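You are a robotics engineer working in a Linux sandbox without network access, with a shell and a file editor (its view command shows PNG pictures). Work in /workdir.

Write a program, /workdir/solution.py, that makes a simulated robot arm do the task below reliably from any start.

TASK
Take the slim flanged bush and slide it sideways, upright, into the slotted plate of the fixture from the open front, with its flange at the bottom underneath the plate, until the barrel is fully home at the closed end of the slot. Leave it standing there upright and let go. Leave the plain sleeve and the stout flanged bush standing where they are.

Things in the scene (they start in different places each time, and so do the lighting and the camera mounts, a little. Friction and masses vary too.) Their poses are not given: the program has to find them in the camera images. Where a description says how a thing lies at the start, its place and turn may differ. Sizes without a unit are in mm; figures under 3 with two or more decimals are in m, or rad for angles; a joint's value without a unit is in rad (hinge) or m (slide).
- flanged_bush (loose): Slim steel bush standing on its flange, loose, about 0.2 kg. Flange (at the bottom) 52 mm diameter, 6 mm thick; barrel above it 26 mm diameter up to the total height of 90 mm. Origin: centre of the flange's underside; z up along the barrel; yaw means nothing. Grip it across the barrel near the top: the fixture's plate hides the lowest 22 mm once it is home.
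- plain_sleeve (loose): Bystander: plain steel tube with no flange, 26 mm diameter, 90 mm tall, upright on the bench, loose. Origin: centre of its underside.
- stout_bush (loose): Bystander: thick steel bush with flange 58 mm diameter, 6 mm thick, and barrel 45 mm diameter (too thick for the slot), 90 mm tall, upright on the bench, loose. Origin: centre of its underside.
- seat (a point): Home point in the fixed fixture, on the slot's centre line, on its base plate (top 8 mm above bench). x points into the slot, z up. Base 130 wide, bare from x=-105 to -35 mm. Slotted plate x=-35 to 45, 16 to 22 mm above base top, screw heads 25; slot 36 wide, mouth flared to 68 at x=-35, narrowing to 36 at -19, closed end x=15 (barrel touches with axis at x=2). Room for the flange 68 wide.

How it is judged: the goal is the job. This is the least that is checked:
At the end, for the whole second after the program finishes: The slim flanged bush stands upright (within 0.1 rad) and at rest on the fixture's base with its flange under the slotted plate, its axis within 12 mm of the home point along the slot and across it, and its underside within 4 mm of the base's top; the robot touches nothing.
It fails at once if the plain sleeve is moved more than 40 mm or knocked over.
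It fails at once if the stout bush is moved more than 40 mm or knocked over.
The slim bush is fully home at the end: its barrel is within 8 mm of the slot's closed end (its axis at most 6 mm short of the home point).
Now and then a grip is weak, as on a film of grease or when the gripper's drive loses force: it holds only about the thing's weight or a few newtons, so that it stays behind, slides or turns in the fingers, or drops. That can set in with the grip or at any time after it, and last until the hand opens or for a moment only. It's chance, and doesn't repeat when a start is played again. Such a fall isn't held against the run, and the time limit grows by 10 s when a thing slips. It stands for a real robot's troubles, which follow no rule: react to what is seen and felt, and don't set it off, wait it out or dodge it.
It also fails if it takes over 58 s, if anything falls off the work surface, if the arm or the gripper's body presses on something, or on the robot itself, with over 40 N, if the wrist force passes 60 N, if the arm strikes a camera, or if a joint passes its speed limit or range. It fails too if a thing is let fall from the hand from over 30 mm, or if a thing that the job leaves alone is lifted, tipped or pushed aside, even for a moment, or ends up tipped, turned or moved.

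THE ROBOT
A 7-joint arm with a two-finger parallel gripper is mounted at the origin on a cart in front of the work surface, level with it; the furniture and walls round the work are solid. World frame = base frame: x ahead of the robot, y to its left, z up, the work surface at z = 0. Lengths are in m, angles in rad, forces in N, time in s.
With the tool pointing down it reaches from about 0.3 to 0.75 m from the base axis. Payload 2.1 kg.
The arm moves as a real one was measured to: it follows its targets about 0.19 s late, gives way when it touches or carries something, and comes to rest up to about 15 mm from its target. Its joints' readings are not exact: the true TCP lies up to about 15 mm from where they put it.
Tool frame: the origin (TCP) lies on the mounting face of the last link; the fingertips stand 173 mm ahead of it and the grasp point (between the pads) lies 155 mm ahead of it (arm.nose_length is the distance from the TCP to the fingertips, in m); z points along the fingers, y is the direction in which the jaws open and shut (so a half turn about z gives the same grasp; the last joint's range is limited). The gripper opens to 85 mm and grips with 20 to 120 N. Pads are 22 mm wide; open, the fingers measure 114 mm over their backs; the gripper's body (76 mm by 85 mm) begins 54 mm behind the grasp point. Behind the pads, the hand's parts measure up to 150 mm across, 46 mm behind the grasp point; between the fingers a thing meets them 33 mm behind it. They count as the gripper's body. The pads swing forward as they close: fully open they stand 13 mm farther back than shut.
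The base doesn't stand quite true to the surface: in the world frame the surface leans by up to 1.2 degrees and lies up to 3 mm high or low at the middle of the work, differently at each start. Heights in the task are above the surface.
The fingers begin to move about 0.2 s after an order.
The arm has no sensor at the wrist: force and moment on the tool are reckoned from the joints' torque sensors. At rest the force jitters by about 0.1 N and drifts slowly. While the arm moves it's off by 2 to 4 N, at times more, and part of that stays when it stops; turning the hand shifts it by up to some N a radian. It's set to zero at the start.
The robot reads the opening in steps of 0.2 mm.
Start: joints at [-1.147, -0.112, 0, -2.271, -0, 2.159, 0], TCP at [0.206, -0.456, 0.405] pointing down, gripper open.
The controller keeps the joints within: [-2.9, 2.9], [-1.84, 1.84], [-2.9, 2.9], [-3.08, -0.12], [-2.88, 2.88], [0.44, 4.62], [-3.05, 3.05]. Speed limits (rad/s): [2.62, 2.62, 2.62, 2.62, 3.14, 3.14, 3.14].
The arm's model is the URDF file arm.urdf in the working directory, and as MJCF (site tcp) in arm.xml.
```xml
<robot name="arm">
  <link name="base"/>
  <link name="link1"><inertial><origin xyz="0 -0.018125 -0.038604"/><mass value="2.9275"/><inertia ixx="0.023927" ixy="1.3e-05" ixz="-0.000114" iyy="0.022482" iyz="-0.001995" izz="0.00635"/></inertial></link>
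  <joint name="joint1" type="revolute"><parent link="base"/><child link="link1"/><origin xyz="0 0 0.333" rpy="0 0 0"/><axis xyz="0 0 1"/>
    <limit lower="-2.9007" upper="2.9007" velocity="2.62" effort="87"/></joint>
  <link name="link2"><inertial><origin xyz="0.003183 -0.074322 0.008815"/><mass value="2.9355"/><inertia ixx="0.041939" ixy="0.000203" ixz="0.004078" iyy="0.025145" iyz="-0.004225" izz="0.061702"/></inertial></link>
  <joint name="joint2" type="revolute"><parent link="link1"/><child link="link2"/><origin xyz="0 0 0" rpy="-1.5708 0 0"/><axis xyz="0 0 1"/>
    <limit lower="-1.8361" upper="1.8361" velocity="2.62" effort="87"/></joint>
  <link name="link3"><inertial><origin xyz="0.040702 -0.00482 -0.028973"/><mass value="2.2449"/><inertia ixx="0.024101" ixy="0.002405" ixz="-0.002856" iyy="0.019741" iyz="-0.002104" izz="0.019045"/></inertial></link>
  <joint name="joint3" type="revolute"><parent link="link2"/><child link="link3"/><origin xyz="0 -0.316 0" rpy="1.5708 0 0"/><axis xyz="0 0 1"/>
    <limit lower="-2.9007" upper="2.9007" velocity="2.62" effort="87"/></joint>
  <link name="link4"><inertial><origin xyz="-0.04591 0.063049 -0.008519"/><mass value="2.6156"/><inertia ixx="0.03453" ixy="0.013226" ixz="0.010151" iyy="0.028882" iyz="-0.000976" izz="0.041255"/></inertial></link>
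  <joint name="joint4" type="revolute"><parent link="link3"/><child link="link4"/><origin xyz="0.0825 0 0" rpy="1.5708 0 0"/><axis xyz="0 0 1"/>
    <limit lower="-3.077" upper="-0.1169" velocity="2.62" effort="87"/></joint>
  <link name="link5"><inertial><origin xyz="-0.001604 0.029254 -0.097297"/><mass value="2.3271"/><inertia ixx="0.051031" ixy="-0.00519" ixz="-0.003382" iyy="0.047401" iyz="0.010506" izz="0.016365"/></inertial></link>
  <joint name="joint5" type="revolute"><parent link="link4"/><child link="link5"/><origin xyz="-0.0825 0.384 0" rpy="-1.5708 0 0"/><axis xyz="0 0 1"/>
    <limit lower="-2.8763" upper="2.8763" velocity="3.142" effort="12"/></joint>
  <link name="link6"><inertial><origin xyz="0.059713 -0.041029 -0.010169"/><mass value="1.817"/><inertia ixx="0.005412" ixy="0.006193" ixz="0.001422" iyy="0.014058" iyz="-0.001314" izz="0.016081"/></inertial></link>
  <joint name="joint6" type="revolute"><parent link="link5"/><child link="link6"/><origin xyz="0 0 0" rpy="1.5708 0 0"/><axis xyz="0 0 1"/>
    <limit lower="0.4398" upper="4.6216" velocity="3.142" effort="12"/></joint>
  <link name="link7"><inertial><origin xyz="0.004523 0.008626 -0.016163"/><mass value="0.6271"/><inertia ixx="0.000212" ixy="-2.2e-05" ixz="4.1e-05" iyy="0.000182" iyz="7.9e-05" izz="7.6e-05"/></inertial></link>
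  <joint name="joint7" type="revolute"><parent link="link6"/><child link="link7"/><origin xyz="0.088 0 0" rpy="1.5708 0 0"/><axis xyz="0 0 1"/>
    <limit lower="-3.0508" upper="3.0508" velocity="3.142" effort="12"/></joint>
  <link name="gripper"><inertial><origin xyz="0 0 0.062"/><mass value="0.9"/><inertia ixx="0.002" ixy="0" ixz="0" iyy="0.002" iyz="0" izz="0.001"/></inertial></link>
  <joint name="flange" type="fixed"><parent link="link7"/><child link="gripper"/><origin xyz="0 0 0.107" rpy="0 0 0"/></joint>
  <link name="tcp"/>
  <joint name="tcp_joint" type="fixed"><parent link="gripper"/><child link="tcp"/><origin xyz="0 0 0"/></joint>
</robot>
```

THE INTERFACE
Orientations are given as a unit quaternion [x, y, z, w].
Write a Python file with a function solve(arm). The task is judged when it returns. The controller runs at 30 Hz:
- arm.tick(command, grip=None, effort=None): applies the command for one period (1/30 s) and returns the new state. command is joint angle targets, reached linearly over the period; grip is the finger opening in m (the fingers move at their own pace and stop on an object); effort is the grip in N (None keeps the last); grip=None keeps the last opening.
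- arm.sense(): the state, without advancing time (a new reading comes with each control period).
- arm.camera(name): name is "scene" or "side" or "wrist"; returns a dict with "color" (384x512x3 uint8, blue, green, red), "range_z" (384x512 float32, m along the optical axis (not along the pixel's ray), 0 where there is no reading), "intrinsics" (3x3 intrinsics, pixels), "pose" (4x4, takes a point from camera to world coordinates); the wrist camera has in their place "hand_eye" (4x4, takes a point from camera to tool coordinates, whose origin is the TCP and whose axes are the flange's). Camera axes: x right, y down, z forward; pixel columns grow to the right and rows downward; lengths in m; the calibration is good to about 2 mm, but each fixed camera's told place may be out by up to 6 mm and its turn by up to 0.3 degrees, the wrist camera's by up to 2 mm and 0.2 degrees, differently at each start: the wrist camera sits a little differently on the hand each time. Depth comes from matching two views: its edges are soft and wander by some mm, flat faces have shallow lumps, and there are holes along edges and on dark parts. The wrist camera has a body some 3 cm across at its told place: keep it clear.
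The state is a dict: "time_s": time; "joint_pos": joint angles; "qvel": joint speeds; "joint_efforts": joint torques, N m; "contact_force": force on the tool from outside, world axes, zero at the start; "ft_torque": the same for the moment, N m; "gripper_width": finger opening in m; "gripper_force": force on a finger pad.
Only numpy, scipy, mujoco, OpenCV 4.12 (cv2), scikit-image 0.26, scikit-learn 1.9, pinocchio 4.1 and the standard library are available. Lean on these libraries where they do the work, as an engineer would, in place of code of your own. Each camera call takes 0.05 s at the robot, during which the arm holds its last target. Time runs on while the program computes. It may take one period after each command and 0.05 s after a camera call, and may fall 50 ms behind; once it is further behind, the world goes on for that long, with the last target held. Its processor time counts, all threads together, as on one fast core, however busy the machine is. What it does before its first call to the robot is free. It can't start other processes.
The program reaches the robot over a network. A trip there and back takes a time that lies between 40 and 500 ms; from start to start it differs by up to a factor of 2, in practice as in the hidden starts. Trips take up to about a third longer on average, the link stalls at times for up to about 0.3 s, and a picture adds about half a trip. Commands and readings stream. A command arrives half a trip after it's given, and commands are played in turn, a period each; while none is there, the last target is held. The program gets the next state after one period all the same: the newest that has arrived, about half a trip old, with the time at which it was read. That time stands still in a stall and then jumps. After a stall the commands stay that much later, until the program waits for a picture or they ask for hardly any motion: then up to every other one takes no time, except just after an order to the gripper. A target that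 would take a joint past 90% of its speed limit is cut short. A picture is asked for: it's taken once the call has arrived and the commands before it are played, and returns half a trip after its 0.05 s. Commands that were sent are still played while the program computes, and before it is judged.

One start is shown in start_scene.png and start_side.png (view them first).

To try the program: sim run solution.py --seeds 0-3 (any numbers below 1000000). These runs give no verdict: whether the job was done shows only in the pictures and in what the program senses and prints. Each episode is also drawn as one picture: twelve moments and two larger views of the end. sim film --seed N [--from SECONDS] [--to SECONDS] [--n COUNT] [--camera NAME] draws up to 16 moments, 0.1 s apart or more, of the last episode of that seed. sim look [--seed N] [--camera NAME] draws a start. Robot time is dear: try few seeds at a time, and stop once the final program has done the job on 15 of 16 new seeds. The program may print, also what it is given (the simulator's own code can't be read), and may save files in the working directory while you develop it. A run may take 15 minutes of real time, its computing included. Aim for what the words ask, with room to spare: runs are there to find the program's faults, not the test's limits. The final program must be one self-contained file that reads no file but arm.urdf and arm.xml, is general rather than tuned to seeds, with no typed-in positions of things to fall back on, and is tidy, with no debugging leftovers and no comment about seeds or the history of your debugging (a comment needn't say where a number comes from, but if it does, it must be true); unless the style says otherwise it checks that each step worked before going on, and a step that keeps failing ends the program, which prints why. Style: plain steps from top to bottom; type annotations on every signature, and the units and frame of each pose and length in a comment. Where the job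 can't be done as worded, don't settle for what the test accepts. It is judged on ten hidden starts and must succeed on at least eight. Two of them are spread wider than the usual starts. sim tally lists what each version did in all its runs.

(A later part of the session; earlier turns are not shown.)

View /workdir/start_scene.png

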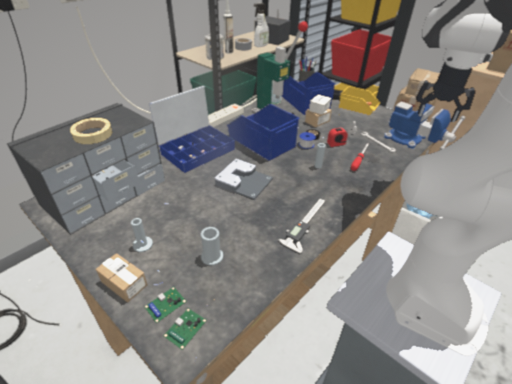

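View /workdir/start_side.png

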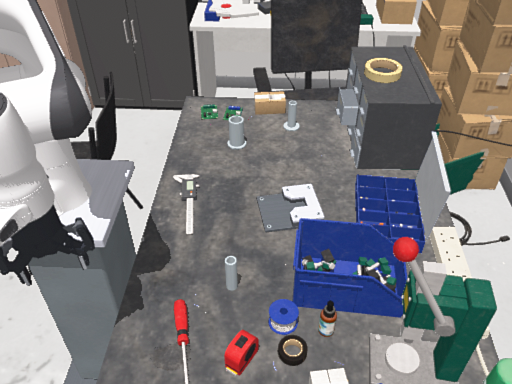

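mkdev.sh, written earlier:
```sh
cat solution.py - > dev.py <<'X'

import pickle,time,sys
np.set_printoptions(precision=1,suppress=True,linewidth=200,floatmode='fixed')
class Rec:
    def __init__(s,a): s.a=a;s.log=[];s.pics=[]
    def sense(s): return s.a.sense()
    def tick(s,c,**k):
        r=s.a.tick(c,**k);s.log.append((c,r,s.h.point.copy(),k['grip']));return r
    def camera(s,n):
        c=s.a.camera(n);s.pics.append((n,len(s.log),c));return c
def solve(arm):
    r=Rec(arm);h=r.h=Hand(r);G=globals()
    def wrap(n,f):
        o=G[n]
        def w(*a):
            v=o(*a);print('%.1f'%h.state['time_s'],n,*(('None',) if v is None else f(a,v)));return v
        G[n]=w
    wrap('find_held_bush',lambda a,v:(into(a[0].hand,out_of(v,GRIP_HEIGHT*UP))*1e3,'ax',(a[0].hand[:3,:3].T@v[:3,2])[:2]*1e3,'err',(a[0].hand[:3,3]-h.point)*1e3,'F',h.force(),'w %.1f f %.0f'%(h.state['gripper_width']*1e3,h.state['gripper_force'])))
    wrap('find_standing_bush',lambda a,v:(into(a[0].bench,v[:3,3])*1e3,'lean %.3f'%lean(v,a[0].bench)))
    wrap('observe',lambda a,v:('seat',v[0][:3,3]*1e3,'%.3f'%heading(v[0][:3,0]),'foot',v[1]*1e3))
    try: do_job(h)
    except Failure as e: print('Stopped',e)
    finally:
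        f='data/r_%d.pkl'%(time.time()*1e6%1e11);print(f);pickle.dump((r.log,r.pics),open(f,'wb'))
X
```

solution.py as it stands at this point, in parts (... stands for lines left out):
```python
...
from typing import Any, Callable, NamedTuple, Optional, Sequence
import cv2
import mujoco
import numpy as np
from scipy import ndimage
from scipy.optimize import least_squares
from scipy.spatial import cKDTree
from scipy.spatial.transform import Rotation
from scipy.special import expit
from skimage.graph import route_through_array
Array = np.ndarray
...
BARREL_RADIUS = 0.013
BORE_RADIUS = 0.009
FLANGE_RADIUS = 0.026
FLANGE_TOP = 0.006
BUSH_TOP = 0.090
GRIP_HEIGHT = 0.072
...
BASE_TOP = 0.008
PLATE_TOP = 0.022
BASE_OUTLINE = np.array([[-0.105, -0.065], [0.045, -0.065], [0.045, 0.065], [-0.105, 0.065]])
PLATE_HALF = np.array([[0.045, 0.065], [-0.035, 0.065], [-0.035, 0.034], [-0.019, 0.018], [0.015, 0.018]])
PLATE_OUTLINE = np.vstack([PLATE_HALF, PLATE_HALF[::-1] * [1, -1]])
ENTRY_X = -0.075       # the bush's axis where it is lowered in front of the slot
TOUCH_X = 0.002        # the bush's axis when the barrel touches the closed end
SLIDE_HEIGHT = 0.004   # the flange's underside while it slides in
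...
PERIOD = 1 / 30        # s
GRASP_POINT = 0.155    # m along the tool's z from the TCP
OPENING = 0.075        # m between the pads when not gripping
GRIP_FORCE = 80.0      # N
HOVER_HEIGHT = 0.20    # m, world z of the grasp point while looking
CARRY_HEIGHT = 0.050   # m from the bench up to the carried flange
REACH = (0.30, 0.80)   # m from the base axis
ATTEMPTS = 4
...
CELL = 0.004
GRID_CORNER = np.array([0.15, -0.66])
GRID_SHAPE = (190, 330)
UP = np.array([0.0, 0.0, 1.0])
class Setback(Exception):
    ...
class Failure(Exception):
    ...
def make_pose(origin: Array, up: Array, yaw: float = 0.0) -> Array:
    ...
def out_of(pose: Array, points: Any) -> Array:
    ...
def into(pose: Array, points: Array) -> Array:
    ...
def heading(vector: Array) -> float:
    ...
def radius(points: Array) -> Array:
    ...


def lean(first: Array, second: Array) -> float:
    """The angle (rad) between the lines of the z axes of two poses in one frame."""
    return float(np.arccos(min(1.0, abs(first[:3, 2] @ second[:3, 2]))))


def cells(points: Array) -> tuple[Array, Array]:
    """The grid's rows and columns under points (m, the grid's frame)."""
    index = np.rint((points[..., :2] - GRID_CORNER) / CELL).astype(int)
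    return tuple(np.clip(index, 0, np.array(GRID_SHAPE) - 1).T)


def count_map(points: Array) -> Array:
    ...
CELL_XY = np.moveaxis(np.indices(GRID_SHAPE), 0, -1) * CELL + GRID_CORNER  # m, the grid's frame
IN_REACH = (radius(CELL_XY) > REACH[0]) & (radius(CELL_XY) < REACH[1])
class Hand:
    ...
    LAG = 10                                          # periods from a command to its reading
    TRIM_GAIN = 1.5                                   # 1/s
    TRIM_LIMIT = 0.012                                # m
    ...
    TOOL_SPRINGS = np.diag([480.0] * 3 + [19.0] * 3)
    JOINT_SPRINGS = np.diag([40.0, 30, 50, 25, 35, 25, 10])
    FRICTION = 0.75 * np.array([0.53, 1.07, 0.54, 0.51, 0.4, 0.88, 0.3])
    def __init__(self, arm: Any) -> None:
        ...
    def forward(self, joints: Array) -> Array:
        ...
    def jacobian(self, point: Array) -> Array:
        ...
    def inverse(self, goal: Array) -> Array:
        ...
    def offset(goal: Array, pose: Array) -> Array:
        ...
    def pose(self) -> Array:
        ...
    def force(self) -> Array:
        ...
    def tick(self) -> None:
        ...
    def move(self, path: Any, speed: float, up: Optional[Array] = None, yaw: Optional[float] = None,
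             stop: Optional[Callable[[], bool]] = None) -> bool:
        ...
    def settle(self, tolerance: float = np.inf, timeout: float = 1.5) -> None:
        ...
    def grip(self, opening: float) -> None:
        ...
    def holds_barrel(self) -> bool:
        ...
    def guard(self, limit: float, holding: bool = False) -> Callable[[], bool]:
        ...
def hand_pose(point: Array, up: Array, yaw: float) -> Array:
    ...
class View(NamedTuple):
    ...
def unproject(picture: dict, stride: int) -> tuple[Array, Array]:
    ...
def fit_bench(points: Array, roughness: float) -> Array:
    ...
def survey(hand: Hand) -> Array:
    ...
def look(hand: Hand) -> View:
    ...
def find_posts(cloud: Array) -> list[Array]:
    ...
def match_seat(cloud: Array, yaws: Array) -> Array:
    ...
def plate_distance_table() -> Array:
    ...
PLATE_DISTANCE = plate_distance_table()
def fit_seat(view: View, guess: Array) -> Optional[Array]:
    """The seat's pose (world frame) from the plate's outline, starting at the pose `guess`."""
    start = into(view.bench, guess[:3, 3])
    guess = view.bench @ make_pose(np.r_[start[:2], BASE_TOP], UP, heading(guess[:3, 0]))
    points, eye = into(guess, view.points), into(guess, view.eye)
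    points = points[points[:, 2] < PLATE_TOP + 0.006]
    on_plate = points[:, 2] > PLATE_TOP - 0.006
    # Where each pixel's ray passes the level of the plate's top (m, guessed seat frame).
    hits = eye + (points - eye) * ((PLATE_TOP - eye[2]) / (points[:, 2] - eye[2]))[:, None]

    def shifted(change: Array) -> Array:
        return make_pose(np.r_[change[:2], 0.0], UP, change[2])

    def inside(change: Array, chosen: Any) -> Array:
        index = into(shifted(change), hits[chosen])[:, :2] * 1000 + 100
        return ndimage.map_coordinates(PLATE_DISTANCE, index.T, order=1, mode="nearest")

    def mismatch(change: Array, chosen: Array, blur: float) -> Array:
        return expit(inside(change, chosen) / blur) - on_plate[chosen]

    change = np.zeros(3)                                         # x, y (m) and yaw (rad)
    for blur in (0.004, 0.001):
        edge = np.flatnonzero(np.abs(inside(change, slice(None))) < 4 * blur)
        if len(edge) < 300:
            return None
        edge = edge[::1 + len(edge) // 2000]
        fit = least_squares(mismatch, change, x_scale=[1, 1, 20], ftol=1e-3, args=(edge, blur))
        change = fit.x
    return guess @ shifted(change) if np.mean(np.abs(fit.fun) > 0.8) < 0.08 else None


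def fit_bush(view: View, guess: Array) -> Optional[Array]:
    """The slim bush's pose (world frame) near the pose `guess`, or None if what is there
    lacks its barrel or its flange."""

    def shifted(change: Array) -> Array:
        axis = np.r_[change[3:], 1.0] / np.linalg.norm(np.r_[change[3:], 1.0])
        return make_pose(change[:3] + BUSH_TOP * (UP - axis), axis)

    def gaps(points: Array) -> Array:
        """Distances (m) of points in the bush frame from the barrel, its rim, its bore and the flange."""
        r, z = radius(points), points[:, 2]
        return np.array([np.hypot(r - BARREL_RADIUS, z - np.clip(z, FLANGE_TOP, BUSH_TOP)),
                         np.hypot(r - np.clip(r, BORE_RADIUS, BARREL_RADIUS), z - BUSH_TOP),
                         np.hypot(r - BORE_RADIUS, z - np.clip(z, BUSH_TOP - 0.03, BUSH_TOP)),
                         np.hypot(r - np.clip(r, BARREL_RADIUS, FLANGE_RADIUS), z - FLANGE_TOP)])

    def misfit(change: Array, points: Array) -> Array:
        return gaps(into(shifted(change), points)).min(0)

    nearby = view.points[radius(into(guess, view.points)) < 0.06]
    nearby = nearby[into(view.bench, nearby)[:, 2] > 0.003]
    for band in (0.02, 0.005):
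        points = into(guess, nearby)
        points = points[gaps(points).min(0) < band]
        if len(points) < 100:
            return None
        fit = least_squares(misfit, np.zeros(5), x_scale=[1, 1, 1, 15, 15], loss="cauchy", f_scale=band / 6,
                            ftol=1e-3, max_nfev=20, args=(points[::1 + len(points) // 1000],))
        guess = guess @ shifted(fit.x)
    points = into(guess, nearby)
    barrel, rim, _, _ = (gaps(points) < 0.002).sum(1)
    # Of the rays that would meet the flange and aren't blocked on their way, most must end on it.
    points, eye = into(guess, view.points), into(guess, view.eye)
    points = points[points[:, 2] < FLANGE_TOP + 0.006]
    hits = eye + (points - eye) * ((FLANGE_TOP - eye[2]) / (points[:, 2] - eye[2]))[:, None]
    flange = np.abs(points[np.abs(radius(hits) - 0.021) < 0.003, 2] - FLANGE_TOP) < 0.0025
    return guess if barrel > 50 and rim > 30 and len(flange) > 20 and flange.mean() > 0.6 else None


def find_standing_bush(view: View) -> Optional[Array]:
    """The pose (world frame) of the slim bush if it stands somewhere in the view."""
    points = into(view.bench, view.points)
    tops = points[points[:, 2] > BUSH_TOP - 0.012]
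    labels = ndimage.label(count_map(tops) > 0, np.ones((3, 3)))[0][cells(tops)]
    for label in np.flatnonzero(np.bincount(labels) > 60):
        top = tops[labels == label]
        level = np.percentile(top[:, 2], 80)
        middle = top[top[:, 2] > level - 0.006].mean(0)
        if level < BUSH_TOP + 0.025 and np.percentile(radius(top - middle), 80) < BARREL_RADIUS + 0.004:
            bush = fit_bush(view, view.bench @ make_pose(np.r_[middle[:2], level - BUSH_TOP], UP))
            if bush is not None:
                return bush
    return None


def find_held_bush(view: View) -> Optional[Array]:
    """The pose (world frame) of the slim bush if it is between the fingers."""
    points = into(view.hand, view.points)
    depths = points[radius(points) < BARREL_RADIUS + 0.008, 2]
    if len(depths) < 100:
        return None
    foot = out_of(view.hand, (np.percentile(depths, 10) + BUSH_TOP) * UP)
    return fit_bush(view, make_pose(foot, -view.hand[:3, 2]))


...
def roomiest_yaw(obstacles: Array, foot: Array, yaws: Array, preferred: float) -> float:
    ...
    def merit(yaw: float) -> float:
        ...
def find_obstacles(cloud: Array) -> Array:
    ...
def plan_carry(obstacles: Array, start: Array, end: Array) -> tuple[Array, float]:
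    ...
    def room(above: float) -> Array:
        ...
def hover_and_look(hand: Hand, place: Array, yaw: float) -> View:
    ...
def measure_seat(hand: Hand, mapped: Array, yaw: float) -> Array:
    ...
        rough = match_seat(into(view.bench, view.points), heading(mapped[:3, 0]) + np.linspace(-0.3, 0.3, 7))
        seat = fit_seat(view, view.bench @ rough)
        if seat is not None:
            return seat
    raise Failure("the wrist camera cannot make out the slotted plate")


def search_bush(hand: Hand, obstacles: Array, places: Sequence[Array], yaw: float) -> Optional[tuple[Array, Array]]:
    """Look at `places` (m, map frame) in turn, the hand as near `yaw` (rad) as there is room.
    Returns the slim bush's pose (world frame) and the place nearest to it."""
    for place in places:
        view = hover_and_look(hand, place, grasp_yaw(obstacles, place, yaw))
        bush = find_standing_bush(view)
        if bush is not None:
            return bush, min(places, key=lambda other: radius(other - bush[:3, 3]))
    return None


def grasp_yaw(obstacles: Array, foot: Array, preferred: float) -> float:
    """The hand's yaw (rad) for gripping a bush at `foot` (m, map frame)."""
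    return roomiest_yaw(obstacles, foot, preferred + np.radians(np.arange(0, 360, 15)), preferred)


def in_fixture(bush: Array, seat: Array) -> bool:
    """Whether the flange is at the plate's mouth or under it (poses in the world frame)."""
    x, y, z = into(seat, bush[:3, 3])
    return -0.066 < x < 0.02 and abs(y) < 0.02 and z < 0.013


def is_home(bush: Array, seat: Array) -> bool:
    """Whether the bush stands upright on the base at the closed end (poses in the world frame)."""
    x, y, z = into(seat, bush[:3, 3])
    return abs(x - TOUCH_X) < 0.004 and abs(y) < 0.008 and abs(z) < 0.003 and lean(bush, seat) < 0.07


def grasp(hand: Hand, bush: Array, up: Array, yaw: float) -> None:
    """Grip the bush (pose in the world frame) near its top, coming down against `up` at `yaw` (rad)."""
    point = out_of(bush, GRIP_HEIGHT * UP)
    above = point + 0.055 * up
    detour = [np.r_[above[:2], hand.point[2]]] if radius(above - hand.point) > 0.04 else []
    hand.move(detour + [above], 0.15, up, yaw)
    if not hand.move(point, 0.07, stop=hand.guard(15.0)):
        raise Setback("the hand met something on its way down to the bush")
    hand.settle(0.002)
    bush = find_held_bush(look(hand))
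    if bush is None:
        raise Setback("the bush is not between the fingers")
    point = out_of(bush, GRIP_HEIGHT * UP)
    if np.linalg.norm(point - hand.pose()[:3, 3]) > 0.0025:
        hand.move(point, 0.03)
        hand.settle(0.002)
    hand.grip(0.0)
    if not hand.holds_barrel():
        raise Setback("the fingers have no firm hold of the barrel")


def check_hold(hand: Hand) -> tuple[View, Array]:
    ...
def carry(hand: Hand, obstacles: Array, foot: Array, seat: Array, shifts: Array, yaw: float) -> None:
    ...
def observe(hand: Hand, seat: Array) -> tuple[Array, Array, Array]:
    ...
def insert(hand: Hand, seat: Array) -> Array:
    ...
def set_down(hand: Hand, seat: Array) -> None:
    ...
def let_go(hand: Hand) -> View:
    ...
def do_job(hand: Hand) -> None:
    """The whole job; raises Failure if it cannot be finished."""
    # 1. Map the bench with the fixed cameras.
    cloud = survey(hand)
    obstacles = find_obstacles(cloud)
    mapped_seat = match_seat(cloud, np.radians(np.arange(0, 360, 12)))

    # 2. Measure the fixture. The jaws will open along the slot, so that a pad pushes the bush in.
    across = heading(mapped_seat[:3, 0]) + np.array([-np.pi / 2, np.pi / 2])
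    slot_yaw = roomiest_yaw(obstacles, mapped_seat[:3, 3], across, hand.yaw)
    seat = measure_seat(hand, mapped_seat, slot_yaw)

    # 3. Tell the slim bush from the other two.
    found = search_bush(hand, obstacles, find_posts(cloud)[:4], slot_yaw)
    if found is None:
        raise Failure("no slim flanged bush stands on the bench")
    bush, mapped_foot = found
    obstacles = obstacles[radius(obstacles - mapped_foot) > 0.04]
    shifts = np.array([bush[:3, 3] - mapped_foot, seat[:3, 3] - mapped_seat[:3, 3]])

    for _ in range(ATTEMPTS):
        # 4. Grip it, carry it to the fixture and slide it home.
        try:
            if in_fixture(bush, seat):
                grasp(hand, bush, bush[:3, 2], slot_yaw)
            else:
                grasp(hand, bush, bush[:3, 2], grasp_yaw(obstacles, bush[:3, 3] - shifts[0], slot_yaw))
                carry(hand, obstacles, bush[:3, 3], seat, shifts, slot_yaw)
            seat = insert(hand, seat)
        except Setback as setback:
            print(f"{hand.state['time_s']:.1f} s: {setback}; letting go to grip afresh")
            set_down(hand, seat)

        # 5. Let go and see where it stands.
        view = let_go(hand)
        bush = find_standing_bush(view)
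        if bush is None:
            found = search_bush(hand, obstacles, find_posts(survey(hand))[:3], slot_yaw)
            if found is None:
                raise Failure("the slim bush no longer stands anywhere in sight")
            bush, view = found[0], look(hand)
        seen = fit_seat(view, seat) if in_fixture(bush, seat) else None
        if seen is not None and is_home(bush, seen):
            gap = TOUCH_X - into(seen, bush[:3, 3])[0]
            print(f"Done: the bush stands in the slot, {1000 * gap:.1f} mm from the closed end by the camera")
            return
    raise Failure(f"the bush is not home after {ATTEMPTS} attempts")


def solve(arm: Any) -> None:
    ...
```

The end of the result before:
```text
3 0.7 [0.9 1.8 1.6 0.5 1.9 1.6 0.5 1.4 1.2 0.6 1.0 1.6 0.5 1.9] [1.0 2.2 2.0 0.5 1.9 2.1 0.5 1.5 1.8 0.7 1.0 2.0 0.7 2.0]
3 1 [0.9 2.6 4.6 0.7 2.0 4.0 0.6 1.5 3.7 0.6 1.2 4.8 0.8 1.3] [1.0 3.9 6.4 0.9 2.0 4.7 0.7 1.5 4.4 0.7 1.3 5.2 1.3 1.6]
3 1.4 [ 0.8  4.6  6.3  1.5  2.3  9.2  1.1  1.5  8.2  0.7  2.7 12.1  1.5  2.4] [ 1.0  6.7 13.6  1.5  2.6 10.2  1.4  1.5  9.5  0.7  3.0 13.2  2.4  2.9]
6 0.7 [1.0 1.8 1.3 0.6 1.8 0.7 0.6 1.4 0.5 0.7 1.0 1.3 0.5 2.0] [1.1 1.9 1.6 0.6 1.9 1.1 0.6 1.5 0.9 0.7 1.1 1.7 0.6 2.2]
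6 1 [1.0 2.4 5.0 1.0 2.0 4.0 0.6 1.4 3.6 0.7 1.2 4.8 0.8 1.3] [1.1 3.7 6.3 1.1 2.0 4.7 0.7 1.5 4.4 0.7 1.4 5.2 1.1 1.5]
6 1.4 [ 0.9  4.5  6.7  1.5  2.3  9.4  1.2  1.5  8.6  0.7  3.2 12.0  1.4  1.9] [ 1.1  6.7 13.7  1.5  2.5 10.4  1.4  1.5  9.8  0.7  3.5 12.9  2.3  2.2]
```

```bash
cd /workdir; sh mkdev.sh; sim run dev.py --seeds 3-4
```

```text
seed 3: ran (33.37 s, 0.31 s of it while the program computed)
  peaks (forces smoothed over 0.04 s; joint_speed as a share of its limit): {'wrist_N': 4.44, 'joint_speed': 0.63}
  printed:
    5.6 find_standing_bush [ 567.8 -235.6    0.1] lean 0.002
    8.6 find_held_bush [-1.3 -1.6 -0.6] ax [-1.5  1.4] err [ 0.2  0.7 -0.6] F [-1.6 -0.5 -2.9] w 75.1 f 0
    10.8 find_held_bush [-1.3 -0.2 -0.2] ax [-2.1  1.9] err [ 1.6 -0.2 -0.3] F [-1.6 -0.2 -4.2] w 24.3 f 78
    14.1 find_held_bush [-1.2 -0.1 -0.3] ax [-5.4 -1.1] err [-2.4 -2.4 -3.1] F [-0.4 -0.8 -3.1] w 24.3 f 79
    14.1 observe seat [546.2  14.7  13.6] 0.072 foot [-76.4  -3.9  38.7]
    16.5 find_held_bush [-1.2 -0.1 -0.2] ax [-3.1  1.0] err [-0.6 -0.7 -0.8] F [ 0.3 -2.9 -3.2] w 24.3 f 79
    16.5 observe seat [544.5  15.8  13.5] 0.057 foot [-74.0  -2.6   3.2]
    17.4 find_held_bush [-1.1 -0.1 -0.2] ax [-2.2 -0.9] err [ 0.3 -0.2 -0.5] F [ 1.0 -1.6 -2.7] w 24.3 f 79
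    17.4 observe seat [544.6  16.0  13.6] 0.062 foot [-74.0  -0.0   3.4]
    21.3 find_held_bush None
    21.3 s: the bush is no longer held; letting go to grip afresh
    21.9 find_held_bush None
    25.0 find_standing_bush None
    26.7 find_standing_bush None
    28.8 find_standing_bush None
    31.9 find_standing_bush None
    Stopped the slim bush no longer stands anywhere in sight
    data/r_17840224969.pkl
seed 4: ran (31.43 s, 0.28 s of it while the program computed)
  peaks (forces smoothed over 0.04 s; joint_speed as a share of its limit): {'wrist_N': 7.16, 'joint_speed': 0.51}
  printed:
    6.2 find_standing_bush [585.9 260.3   0.0] lean 0.006
    8.3 find_held_bush [-1.6  1.6 -0.8] ax [-9.8  3.3] err [-1.2 -0.3 -1.3] F [1.7 5.2 0.3] w 75.1 f 0
    10.7 find_held_bush [-1.5 -0.2 -0.3] ax [-7.0  1.2] err [-0.3 -0.0 -2.4] F [-0.4  3.0 -2.5] w 24.3 f 78
    13.7 find_held_bush [-1.5 -0.1 -0.3] ax [-6.3 -0.4] err [-2.5  0.8 -4.7] F [ 0.7  5.6 -0.7] w 24.3 f 79
    13.7 observe seat [653.4 -20.5  17.1] -0.331 foot [-75.9  -1.2  37.2]
    16.3 find_held_bush [-1.5 -0.1 -0.4] ax [-6.8  3.1] err [ 0.6 -0.0 -0.5] F [-0.8  3.2 -3.1] w 24.3 f 79
    16.3 observe seat [652.4 -19.1  17.6] -0.344 foot [-72.7  -1.8   3.1]
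    20.1 find_held_bush None
    20.1 s: the bush is no longer held; letting go to grip afresh
    20.8 find_held_bush None
    23.9 find_standing_bush None
    26.0 find_standing_bush None
    28.1 find_standing_bush None
    30.0 find_standing_bush None
    Stopped the slim bush no longer stands anywhere in sight
    data/r_17840713223.pkl
seed 3 drawn, picture: /workdir/pics/film_15_3.png
seed 4 drawn, picture: /workdir/pics/film_15_4.png
2 run
```

```bash
cd /workdir; cat > rp.py <<'E'
from solution import *
import pickle,glob
np.set_printoptions(precision=1,suppress=True,linewidth=200,floatmode='fixed')
class A:
    def __init__(s,st,c):s.st=st;s.c=c
    def sense(s):return s.st
    def tick(s,*a,**k):return s.st
    def camera(s,n):return s.c
def views(f):
    log,pics=pickle.load(open(f,'rb'))
    return [(log[i][1],c,look(Hand(A(log[i][1],c)))) for n,i,c in pics if n=='wrist']
def show(V):
    R=[]
    for s,c,v in V:
        P,ok=unproject(c,1);E=c['hand_eye'].copy();E[2,3]-=.155;h=into(v.bench,out_of(v.hand@E,P))[...,2]
        R.append(np.vstack([c['color'],cv2.applyColorMap((np.clip((h+.02)/.14*255,0,255)*ok).astype(np.uint8),cv2.COLORMAP_TURBO)]))
    cv2.imwrite('m.png',np.hstack(R))
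E
python -c "
from rp import *
V=views('data/r_17840713223.pkl');show([V[i] for i in (4,5,6,8)])"
```

View /workdir/m.png

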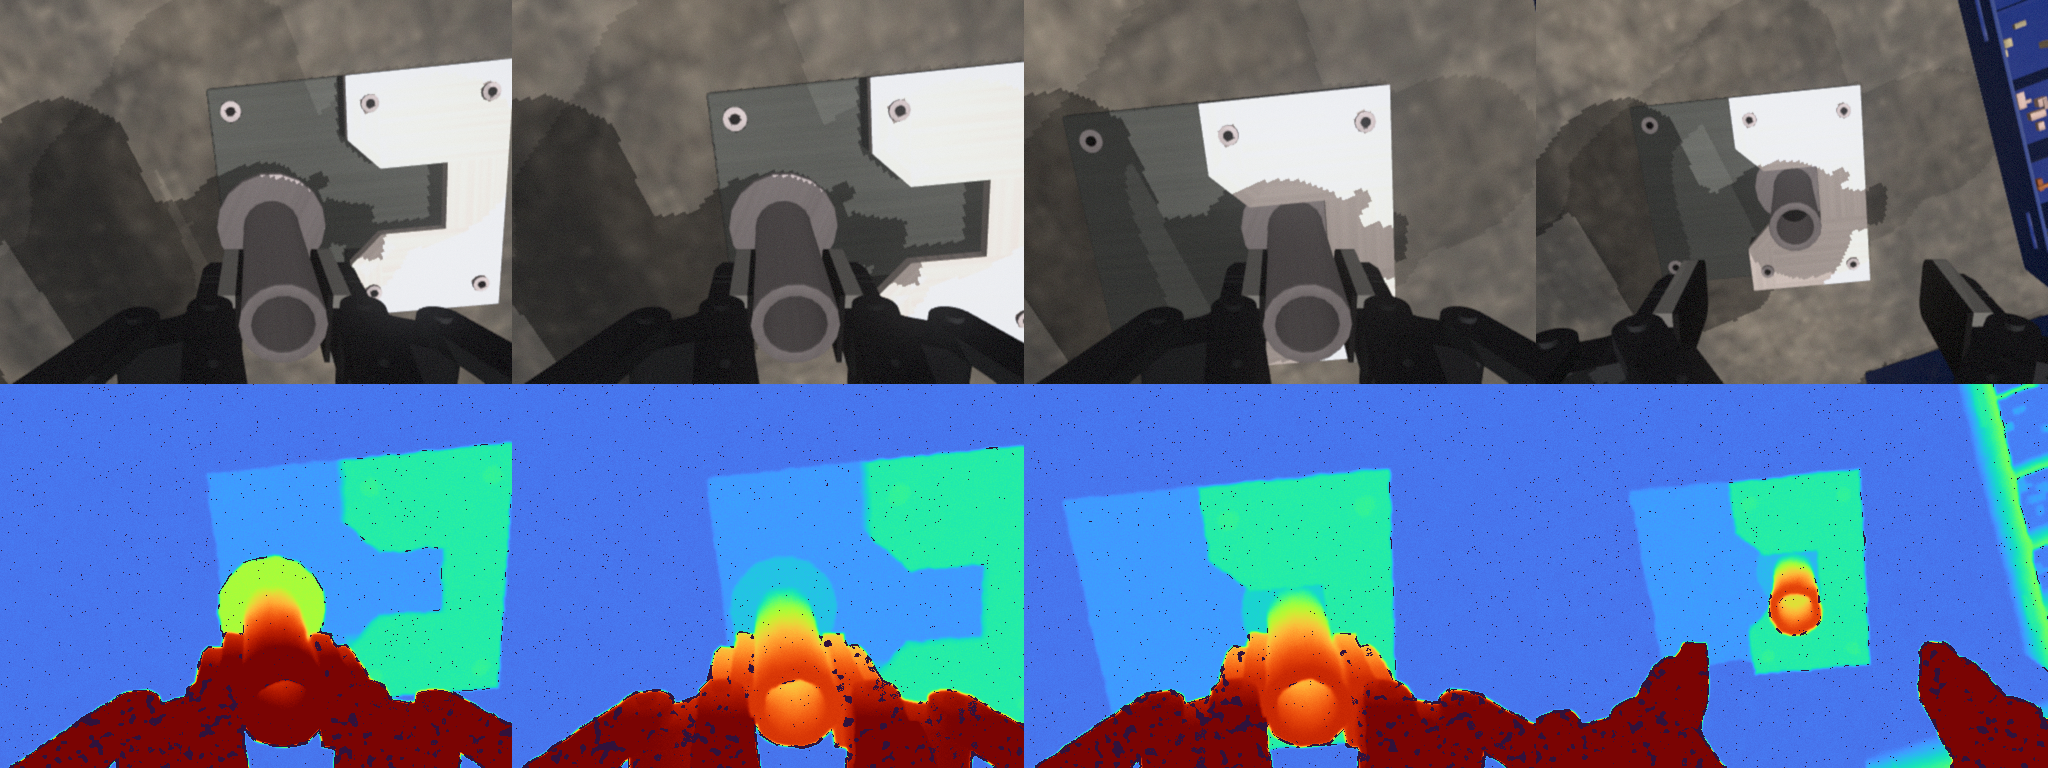

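```bash
cd /workdir; python - <<'E'
s=open('solution.py').read()
a=s.index('def fit_bush');b=s.index('def find_held_bush')
s=s[:a]+'''def fit_barrel(view: View, guess: Array) -> Optional[Array]:
    """The pose (world frame) of a slim barrel near the pose `guess`, from the part of it
    that the plate never hides, or None if there is no such barrel."""

    def shifted(change: Array) -> Array:
        axis = np.r_[change[3:], 1.0] / np.linalg.norm(np.r_[change[3:], 1.0])
        return make_pose(change[:3] + BUSH_TOP * (UP - axis), axis)

    def gaps(points: Array) -> Array:
        """Distances (m) of points in the bush frame from the barrel's wall, rim and bore."""
        r, z = radius(points), points[:, 2]
        return np.array([np.hypot(r - BARREL_RADIUS, z - np.minimum(z, BUSH_TOP)),
                         np.hypot(r - np.clip(r, BORE_RADIUS, BARREL_RADIUS), z - BUSH_TOP),
                         np.hypot(r - BORE_RADIUS, z - np.clip(z, BUSH_TOP - 0.03, BUSH_TOP))])

    def misfit(change: Array, points: Array) -> Array:
        return gaps(into(shifted(change), points)).min(0)

    for band in (0.02, 0.005):
        points = into(guess, view.points)
        points = points[points[:, 2] > PLATE_TOP + 0.008]
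        points = points[gaps(points).min(0) < band]
        if len(points) < 100:
            return None
        fit = least_squares(misfit, np.zeros(5), x_scale=[1, 1, 1, 15, 15], loss="cauchy", f_scale=band / 6,
                            ftol=1e-3, max_nfev=20, args=(points[::1 + len(points) // 1000],))
        guess = guess @ shifted(fit.x)
    close = gaps(into(shifted(fit.x), points)) < 0.002
    return guess if close.any(0).mean() > 0.7 and close.sum(1).min() > 25 else None


def has_flange(view: View, bush: Array) -> bool:
    """Whether a flange shows at the foot of a barrel (pose in the world frame)."""
    points, eye = into(bush, view.points), into(bush, view.eye)
    points = points[points[:, 2] < FLANGE_TOP + 0.006]
    ring = np.abs(radius(pierce(eye, points, FLANGE_TOP)) - (FLANGE_RADIUS - 0.005)) < 0.003
    return ring.sum() > 20 and np.median(points[ring, 2]) > FLANGE_TOP / 2


def find_standing_bush(view: View, seat: Array) -> Optional[Array]:
    """The slim bush's pose if it stands somewhere in the view (it and `seat`: world frame)."""
    points = into(view.bench, view.points)
    tops = points[points[:, 2] > BUSH_TOP - 0.012]
    labels = ndimage.label(count_map(tops) > 0, np.ones((3, 3)))[0][cells(tops)]
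    for label in np.flatnonzero(np.bincount(labels) > 60):
        top = tops[labels == label]
        level = np.percentile(top[:, 2], 80)
        middle = top[top[:, 2] > level - 0.006].mean(0)
        if level < BUSH_TOP + 0.025 and np.percentile(radius(top - middle), 80) < BARREL_RADIUS + 0.004:
            bush = fit_barrel(view, view.bench @ make_pose(np.r_[middle[:2], level - BUSH_TOP], UP))
            if bush is not None and (in_fixture(bush, seat) or has_flange(view, bush)):
                return bush
    return None


'''+s[b:]
s=s.replace('fit_bush(','fit_barrel(')
s=s.replace('''    # Where each pixel's ray passes the level of the plate's top (m, guessed seat frame).
    hits = eye + (points - eye) * ((PLATE_TOP - eye[2]) / (points[:, 2] - eye[2]))[:, None]
''','''    hits = pierce(eye, points, PLATE_TOP)                        # m, guessed seat frame
''')
s=s.replace('def cells(','''def pierce(eye: Array, points: Array, level: float) -> Array:
    """Where the rays from `eye` through `points` pass z = `level` (all in m, in one frame)."""
    return eye + (points - eye) * ((level - eye[2]) / (points[:, 2] - eye[2]))[:, None]


def cells(''')
a=s.index('def in_fixture');b=s.index('def grasp(');blk=s[a:b];s=s[:a]+s[b:]
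s=s.replace('def find_standing_bush',blk+'def find_standing_bush')
s=s.replace('= find_standing_bush(view)','= find_standing_bush(view, seat)')
s=s.replace("obstacles: Array, places: Sequence[Array], yaw: float) ->","obstacles: Array, seat: Array, places: Sequence[Array],\n                yaw: float) ->").replace("search_bush(hand, obstacles, ","search_bush(hand, obstacles, seat, ")
open('solution.py','w').write(s)
E
cat > t4.py <<'E'
from rp import *
import sys
for f in sys.argv[1:]:
    V=views(f);v=V[0][2];seat=fit_seat(v,v.bench@match_seat(into(v.bench,v.points),np.linspace(-.6,.6,13)))
    for s,c,v in V[1:]:
        b=find_held_bush(v) if v.hand[2,3]<.15 else find_standing_bush(v,seat)
        if b is None: print(None);continue
        S=fit_seat(v,seat) if radius(b[:3,3]-seat[:3,3])<.1 else None
        print('%.1f'%s['time_s'],into(v.hand,out_of(b,GRIP_HEIGHT*UP))*1e3,(v.hand[:3,:3].T@b[:3,2])[:2]*1e3,'%.3f'%lean(b,v.bench),has_flange(v,b),None if S is None else (into(S,b[:3,3])*1e3,round(heading(S[:3,0]),3)))
E
python t4.py data/r_*; python -c "
from rp import *
log,p=pickle.load(open('data/r_17840713223.pkl','rb'));h=Hand(A(log[0][1],0))
for c,s,pt,g in log[180:520:5]: print('%.2f'%s['time_s'],pt*1e3,(h.forward(s['joint_pos'])[:3,3]-pt)*1e3,s['contact_force'],'%.1f %.0f %.3f'%(s['gripper_width']*1e3,s['gripper_force'],abs(s['qvel']).max()))"
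```

```text
5.6 [  4.4  11.6 123.6] [-26.3 -13.0] 0.007 True None
8.6 [-1.3 -1.6 -0.7] [-2.5  2.4] 0.005 True None
10.8 [-1.2 -0.2 -0.3] [-3.3 -0.4] 0.007 True None
14.1 [-1.2 -0.0 -0.4] [-4.7 -6.2] 0.008 True (array([-76.8,  -3.8,  38.9]), 0.072)
16.5 [-1.2 -0.1 -0.5] [-3.3 -0.6] 0.005 True (array([-74.1,  -2.5,   3.5]), 0.06)
17.4 [-1.1 -0.1 -0.3] [-3.3 -6.5] 0.010 True (array([-74.4,   0.0,   3.5]), 0.063)
21.3 [-1.2 -0.0 -0.3] [-4.6  4.0] 0.005 True (array([2.6, 1.5, 6.5]), 0.069)
21.9 [-1.2 -0.0 -0.4] [-7.3 -5.2] 0.007 True (array([1.7, 1.5, 6.1]), 0.068)
25.0 [ 0.6  7.5 91.6] [ 1.1 -6.2] 0.008 True (array([0.0, 2.4, 0.1]), 0.071)
26.7 [ 10.6   2.1 120.7] [ 1.6 16.7] 0.016 True (array([-1.4,  2.4, -0.0]), 0.071)
None
None
6.2 [ -0.1 -18.1 120.6] [ 7.0 17.2] 0.016 True None
8.3 [-1.6  1.7 -0.9] [-12.1   4.1] 0.006 True None
10.7 [-1.5 -0.1 -0.4] [-8.8 -0.2] 0.003 True None
13.7 [-1.5 -0.1 -0.3] [-9.5  2.3] 0.008 True (array([-75.6,  -1.5,  37.1]), -0.33)
16.3 [-1.5 -0.1 -0.4] [-9.5  1.8] 0.009 True (array([-72.9,  -2.0,   3.1]), -0.345)
20.1 [-1.5 -0.1 -0.4] [-12.6  -0.3] 0.009 True (array([1.2, 3.2, 7.4]), -0.334)
20.8 [-1.6 -0.1 -0.3] [-11.2  -4.3] 0.008 True (array([1.3, 2.9, 6.7]), -0.334)
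23.9 [ 1.5  5.7 90.6] [-2.0 -1.5] 0.006 True (array([-0.9,  2.5, -0.4]), -0.327)
26.0 [ -2.0  -8.2 117.7] [-2.3 23.9] 0.014 True (array([-0.1,  2.1, -0.4]), -0.332)
None
None
7.63 [584.7 260.5  80.2] [-0.3  0.2 24.4] [ 0.6  2.5 -0.1] 75.1 0 0.208
7.80 [584.7 260.5  80.2] [-0.7 -0.0  7.1] [ 2.3  3.6 -0.6] 75.1 0 0.147
7.97 [584.7 260.5  80.2] [-1.2 -0.3 -1.2] [1.7 4.7 0.5] 75.1 0 0.026
8.45 [584.7 260.5  80.2] [-1.1 -0.3 -1.3] [1.9 5.4 0.1] 75.1 0 0.002
8.62 [584.7 260.5  80.2] [-1.1 -0.3 -1.2] [2.1 5.2 0.3] 75.1 0 0.001
8.78 [584.7 260.5  80.2] [-1.1 -0.3 -1.2] [1.9 5.2 0.2] 66.9 0 0.001
8.95 [584.7 260.5  80.2] [-1.1 -0.2 -1.2] [1.9 4.8 0.4] 42.1 0 0.002
9.12 [584.7 260.5  80.2] [-0.6 -0.1 -0.6] [ 1.8  3.9 -1.5] 24.3 78 0.012
9.28 [584.7 260.5  80.2] [-0.8 -0.2 -0.8] [ 1.3  4.4 -1.3] 24.3 78 0.002
9.45 [584.7 260.5  85.5] [-0.8 -0.2 -6.1] [ 1.5  4.2 -1.1] 24.3 78 0.001
9.62 [584.7 260.5 103.1] [ -0.8  -0.2 -23.8] [ 1.2  4.2 -0.9] 24.3 78 0.001
9.78 [584.7 260.5 122.1] [ -0.6  -0.1 -42.2] [ 1.5  3.9 -2.9] 24.3 78 0.027
9.95 [584.7 260.5 130.2] [ -0.9  -0.3 -41.0] [ 0.9  3.2 -4.6] 24.3 78 0.234
10.12 [584.7 260.5 130.2] [ -0.2   0.0 -20.3] [ 0.3  2.5 -3.2] 24.3 79 0.232
10.28 [584.7 260.5 130.2] [ 0.2  0.2 -4.2] [-0.6  2.4 -1.8] 24.3 78 0.093
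10.75 [584.7 260.3 130.2] [-0.3  0.1 -2.4] [-0.5  3.5 -2.5] 24.3 78 0.002
10.92 [584.9 254.6 130.2] [-0.5  5.9 -2.5] [-0.3  3.5 -2.3] 24.3 78 0.001
11.08 [584.6 241.1 130.2] [-0.2 19.4 -2.5] [-0.5  3.6 -2.1] 24.3 78 0.003
11.25 [584.0 220.5 130.1] [ 0.6 36.8 -3.4] [-0.8  5.4 -1.9] 24.3 78 0.062
11.42 [583.3 194.1 130.1] [ 2.1 51.6 -5.9] [-0.4  5.8 -2.2] 24.3 79 0.146
11.58 [582.4 163.4 130.0] [ 4.5 62.1 -7.2] [ 0.3  4.6 -2.8] 24.3 79 0.215
11.74 [577.8 130.9 129.9] [ 9.7 69.7 -7.3] [ 1.6  5.0 -2.2] 24.3 79 0.261
11.92 [564.0 100.5 129.9] [23.1 67.8 -6.9] [ 1.5  5.1 -2.6] 24.3 79 0.300
12.08 [553.9  70.5 129.8] [30.1 64.8 -7.0] [ 2.7  4.0 -3.4] 24.3 79 0.320
12.25 [554.6  42.3 129.7] [19.3 61.3 -7.9] [ 1.5  5.0 -2.9] 24.3 79 0.413
12.42 [563.5  21.2 129.7] [-2.2 53.0 -7.7] [ 0.7  5.5 -3.6] 24.3 79 0.295
12.58 [573.8   8.3 129.6] [-17.6  37.7  -5.7] [-0.7  5.0 -2.9] 24.3 79 0.283
12.75 [581.3   3.5 129.6] [-22.4  19.4  -3.9] [-0.1  3.9 -2.9] 24.3 78 0.204
12.92 [582.5   2.7 129.6] [-15.9   6.2  -1.6] [-1.2  4.3 -2.0] 24.3 78 0.177
13.08 [582.5   2.7 129.6] [-7.3  1.1 -1.8] [-0.3  4.9 -1.8] 24.3 78 0.160
13.25 [582.5   2.7 129.6] [-3.1  0.8 -3.7] [ 0.5  5.0 -0.7] 24.3 78 0.054
13.72 [582.5   2.8 129.4] [-2.5  0.8 -4.5] [ 0.5  5.7 -0.5] 24.3 79 0.001
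13.89 [582.4   2.9 123.6] [-2.4  0.6  1.4] [ 0.8  5.8 -0.5] 24.3 79 0.001
14.06 [582.1   3.3 112.0] [-2.1  0.3 13.0] [ 0.4  5.7 -0.7] 24.3 79 0.001
14.22 [581.7   3.7  99.8] [-2.3 -0.1 23.5] [ 1.6  6.4 -0.7] 24.3 79 0.051
14.39 [581.5   3.9  92.4] [-2.0 -0.3 21.9] [ 0.3  5.3 -1.4] 24.3 79 0.171
14.56 [581.5   3.9  91.7] [-1.0 -0.2  8.4] [ 1.5  4.2 -0.8] 24.3 79 0.170
14.72 [581.5   3.9  91.7] [-1.3 -0.1 -2.9] [ 1.2  4.2 -2.1] 24.3 79 0.087
14.89 [581.5   3.9  91.7] [-0.8 -0.0 -3.8] [ 0.8  3.5 -1.6] 24.3 79 0.001
15.06 [581.5   3.9  91.7] [-0.8 -0.0 -3.8] [ 0.9  3.2 -1.5] 24.3 79 0.001
15.22 [581.5   3.9  91.7] [-0.8 -0.0 -3.8] [ 0.9  3.3 -1.7] 24.3 79 0.002
15.39 [581.5   3.9  91.7] [-0.8 -0.0 -3.8] [ 1.2  3.1 -1.5] 24.3 79 0.001
15.55 [581.5   3.9  91.7] [-0.8 -0.0 -3.8] [ 1.1  3.1 -1.6] 24.3 79 0.002
15.72 [581.5   3.9  91.7] [-0.6 -0.0 -3.3] [ 1.0  3.4 -1.4] 24.3 79 0.009
15.89 [581.5   3.9  91.7] [-0.2 -0.0 -2.3] [ 0.7  3.2 -1.4] 24.3 79 0.011
16.37 [581.6   3.9  91.7] [ 0.5  0.0 -0.4] [-0.8  3.0 -3.1] 24.3 79 0.002
16.53 [582.8   3.5  91.8] [-0.7  0.4 -0.4] [-0.8  3.1 -3.0] 24.3 79 0.002
16.70 [585.2   2.7  91.8] [-3.1  1.2 -0.5] [-0.8  3.2 -2.9] 24.3 79 0.002
16.87 [588.9   1.5  91.9] [-6.7  2.4 -0.5] [-0.9  3.1 -3.1] 24.3 79 0.002
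17.03 [593.5  -0.1  92.0] [-9.9  3.9  0.5] [-1.1  3.7 -2.9] 24.3 79 0.033
17.20 [599.1  -1.9  92.1] [-12.9   5.4   2.5] [-1.3  3.7 -2.5] 24.3 79 0.087
17.37 [605.3  -3.9  92.2] [-15.2   6.1   3.4] [-0.4  5.3 -2.6] 24.3 79 0.114
17.53 [612.0  -6.1  92.4] [-16.7   6.3   3.4] [ 0.4  6.0 -2.3] 24.3 79 0.134
17.70 [618.9  -8.4  92.5] [-17.7   6.4   3.1] [ 0.9  5.7 -2.5] 24.3 79 0.150
17.87 [625.8 -10.7  92.7] [-18.1   6.4   3.1] [-0.3  5.2 -1.6] 24.3 79 0.164
18.03 [632.4 -12.9  92.8] [-18.0   6.3   3.2] [-0.1  3.9 -2.3] 24.3 79 0.169
18.20 [638.5 -14.9  92.9] [-17.2   6.0   3.3] [ 0.2  2.9 -2.2] 24.3 79 0.171
18.37 [643.9 -16.7  93.0] [-15.9   5.6   3.3] [ 1.7  3.3 -3.0] 24.3 79 0.166
18.53 [648.4 -18.1  93.1] [-14.1   5.0   3.2] [ 0.7  3.8 -2.8] 24.3 79 0.156
18.70 [651.8 -19.2  93.2] [-11.9   4.3   3.1] [-1.6  4.0 -3.0] 24.3 79 0.139
18.87 [654.0 -20.0  93.3] [-9.2  3.5  3.0] [-0.6  4.6 -1.7] 24.3 79 0.116
19.03 [654.9 -20.3  93.3] [-6.2  2.6  2.8] [-0.3  3.4 -1.8] 24.3 79 0.086
19.20 [654.9 -20.3  93.3] [-3.1  1.8  2.6] [-0.2  4.3 -2.8] 24.3 79 0.052
19.37 [654.9 -20.3  93.3] [-1.4  1.5  2.1] [-0.1  4.3 -2.4] 24.3 79 0.020
19.53 [654.9 -20.3  93.3] [-0.9  1.5  1.9] [-0.1  4.6 -2.0] 24.3 79 0.004
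19.70 [654.9 -20.3  93.3] [-0.9  1.4  1.9] [-0.2  4.5 -2.3] 24.3 79 0.001
20.18 [654.9 -20.3  93.3] [-0.7  0.9  1.2] [ 0.2  5.3 -2.3] 24.3 79 0.004
20.34 [654.9 -20.3  93.3] [-0.6  0.9  1.1] [ 0.0  5.1 -2.2] 24.3 79 0.002
```

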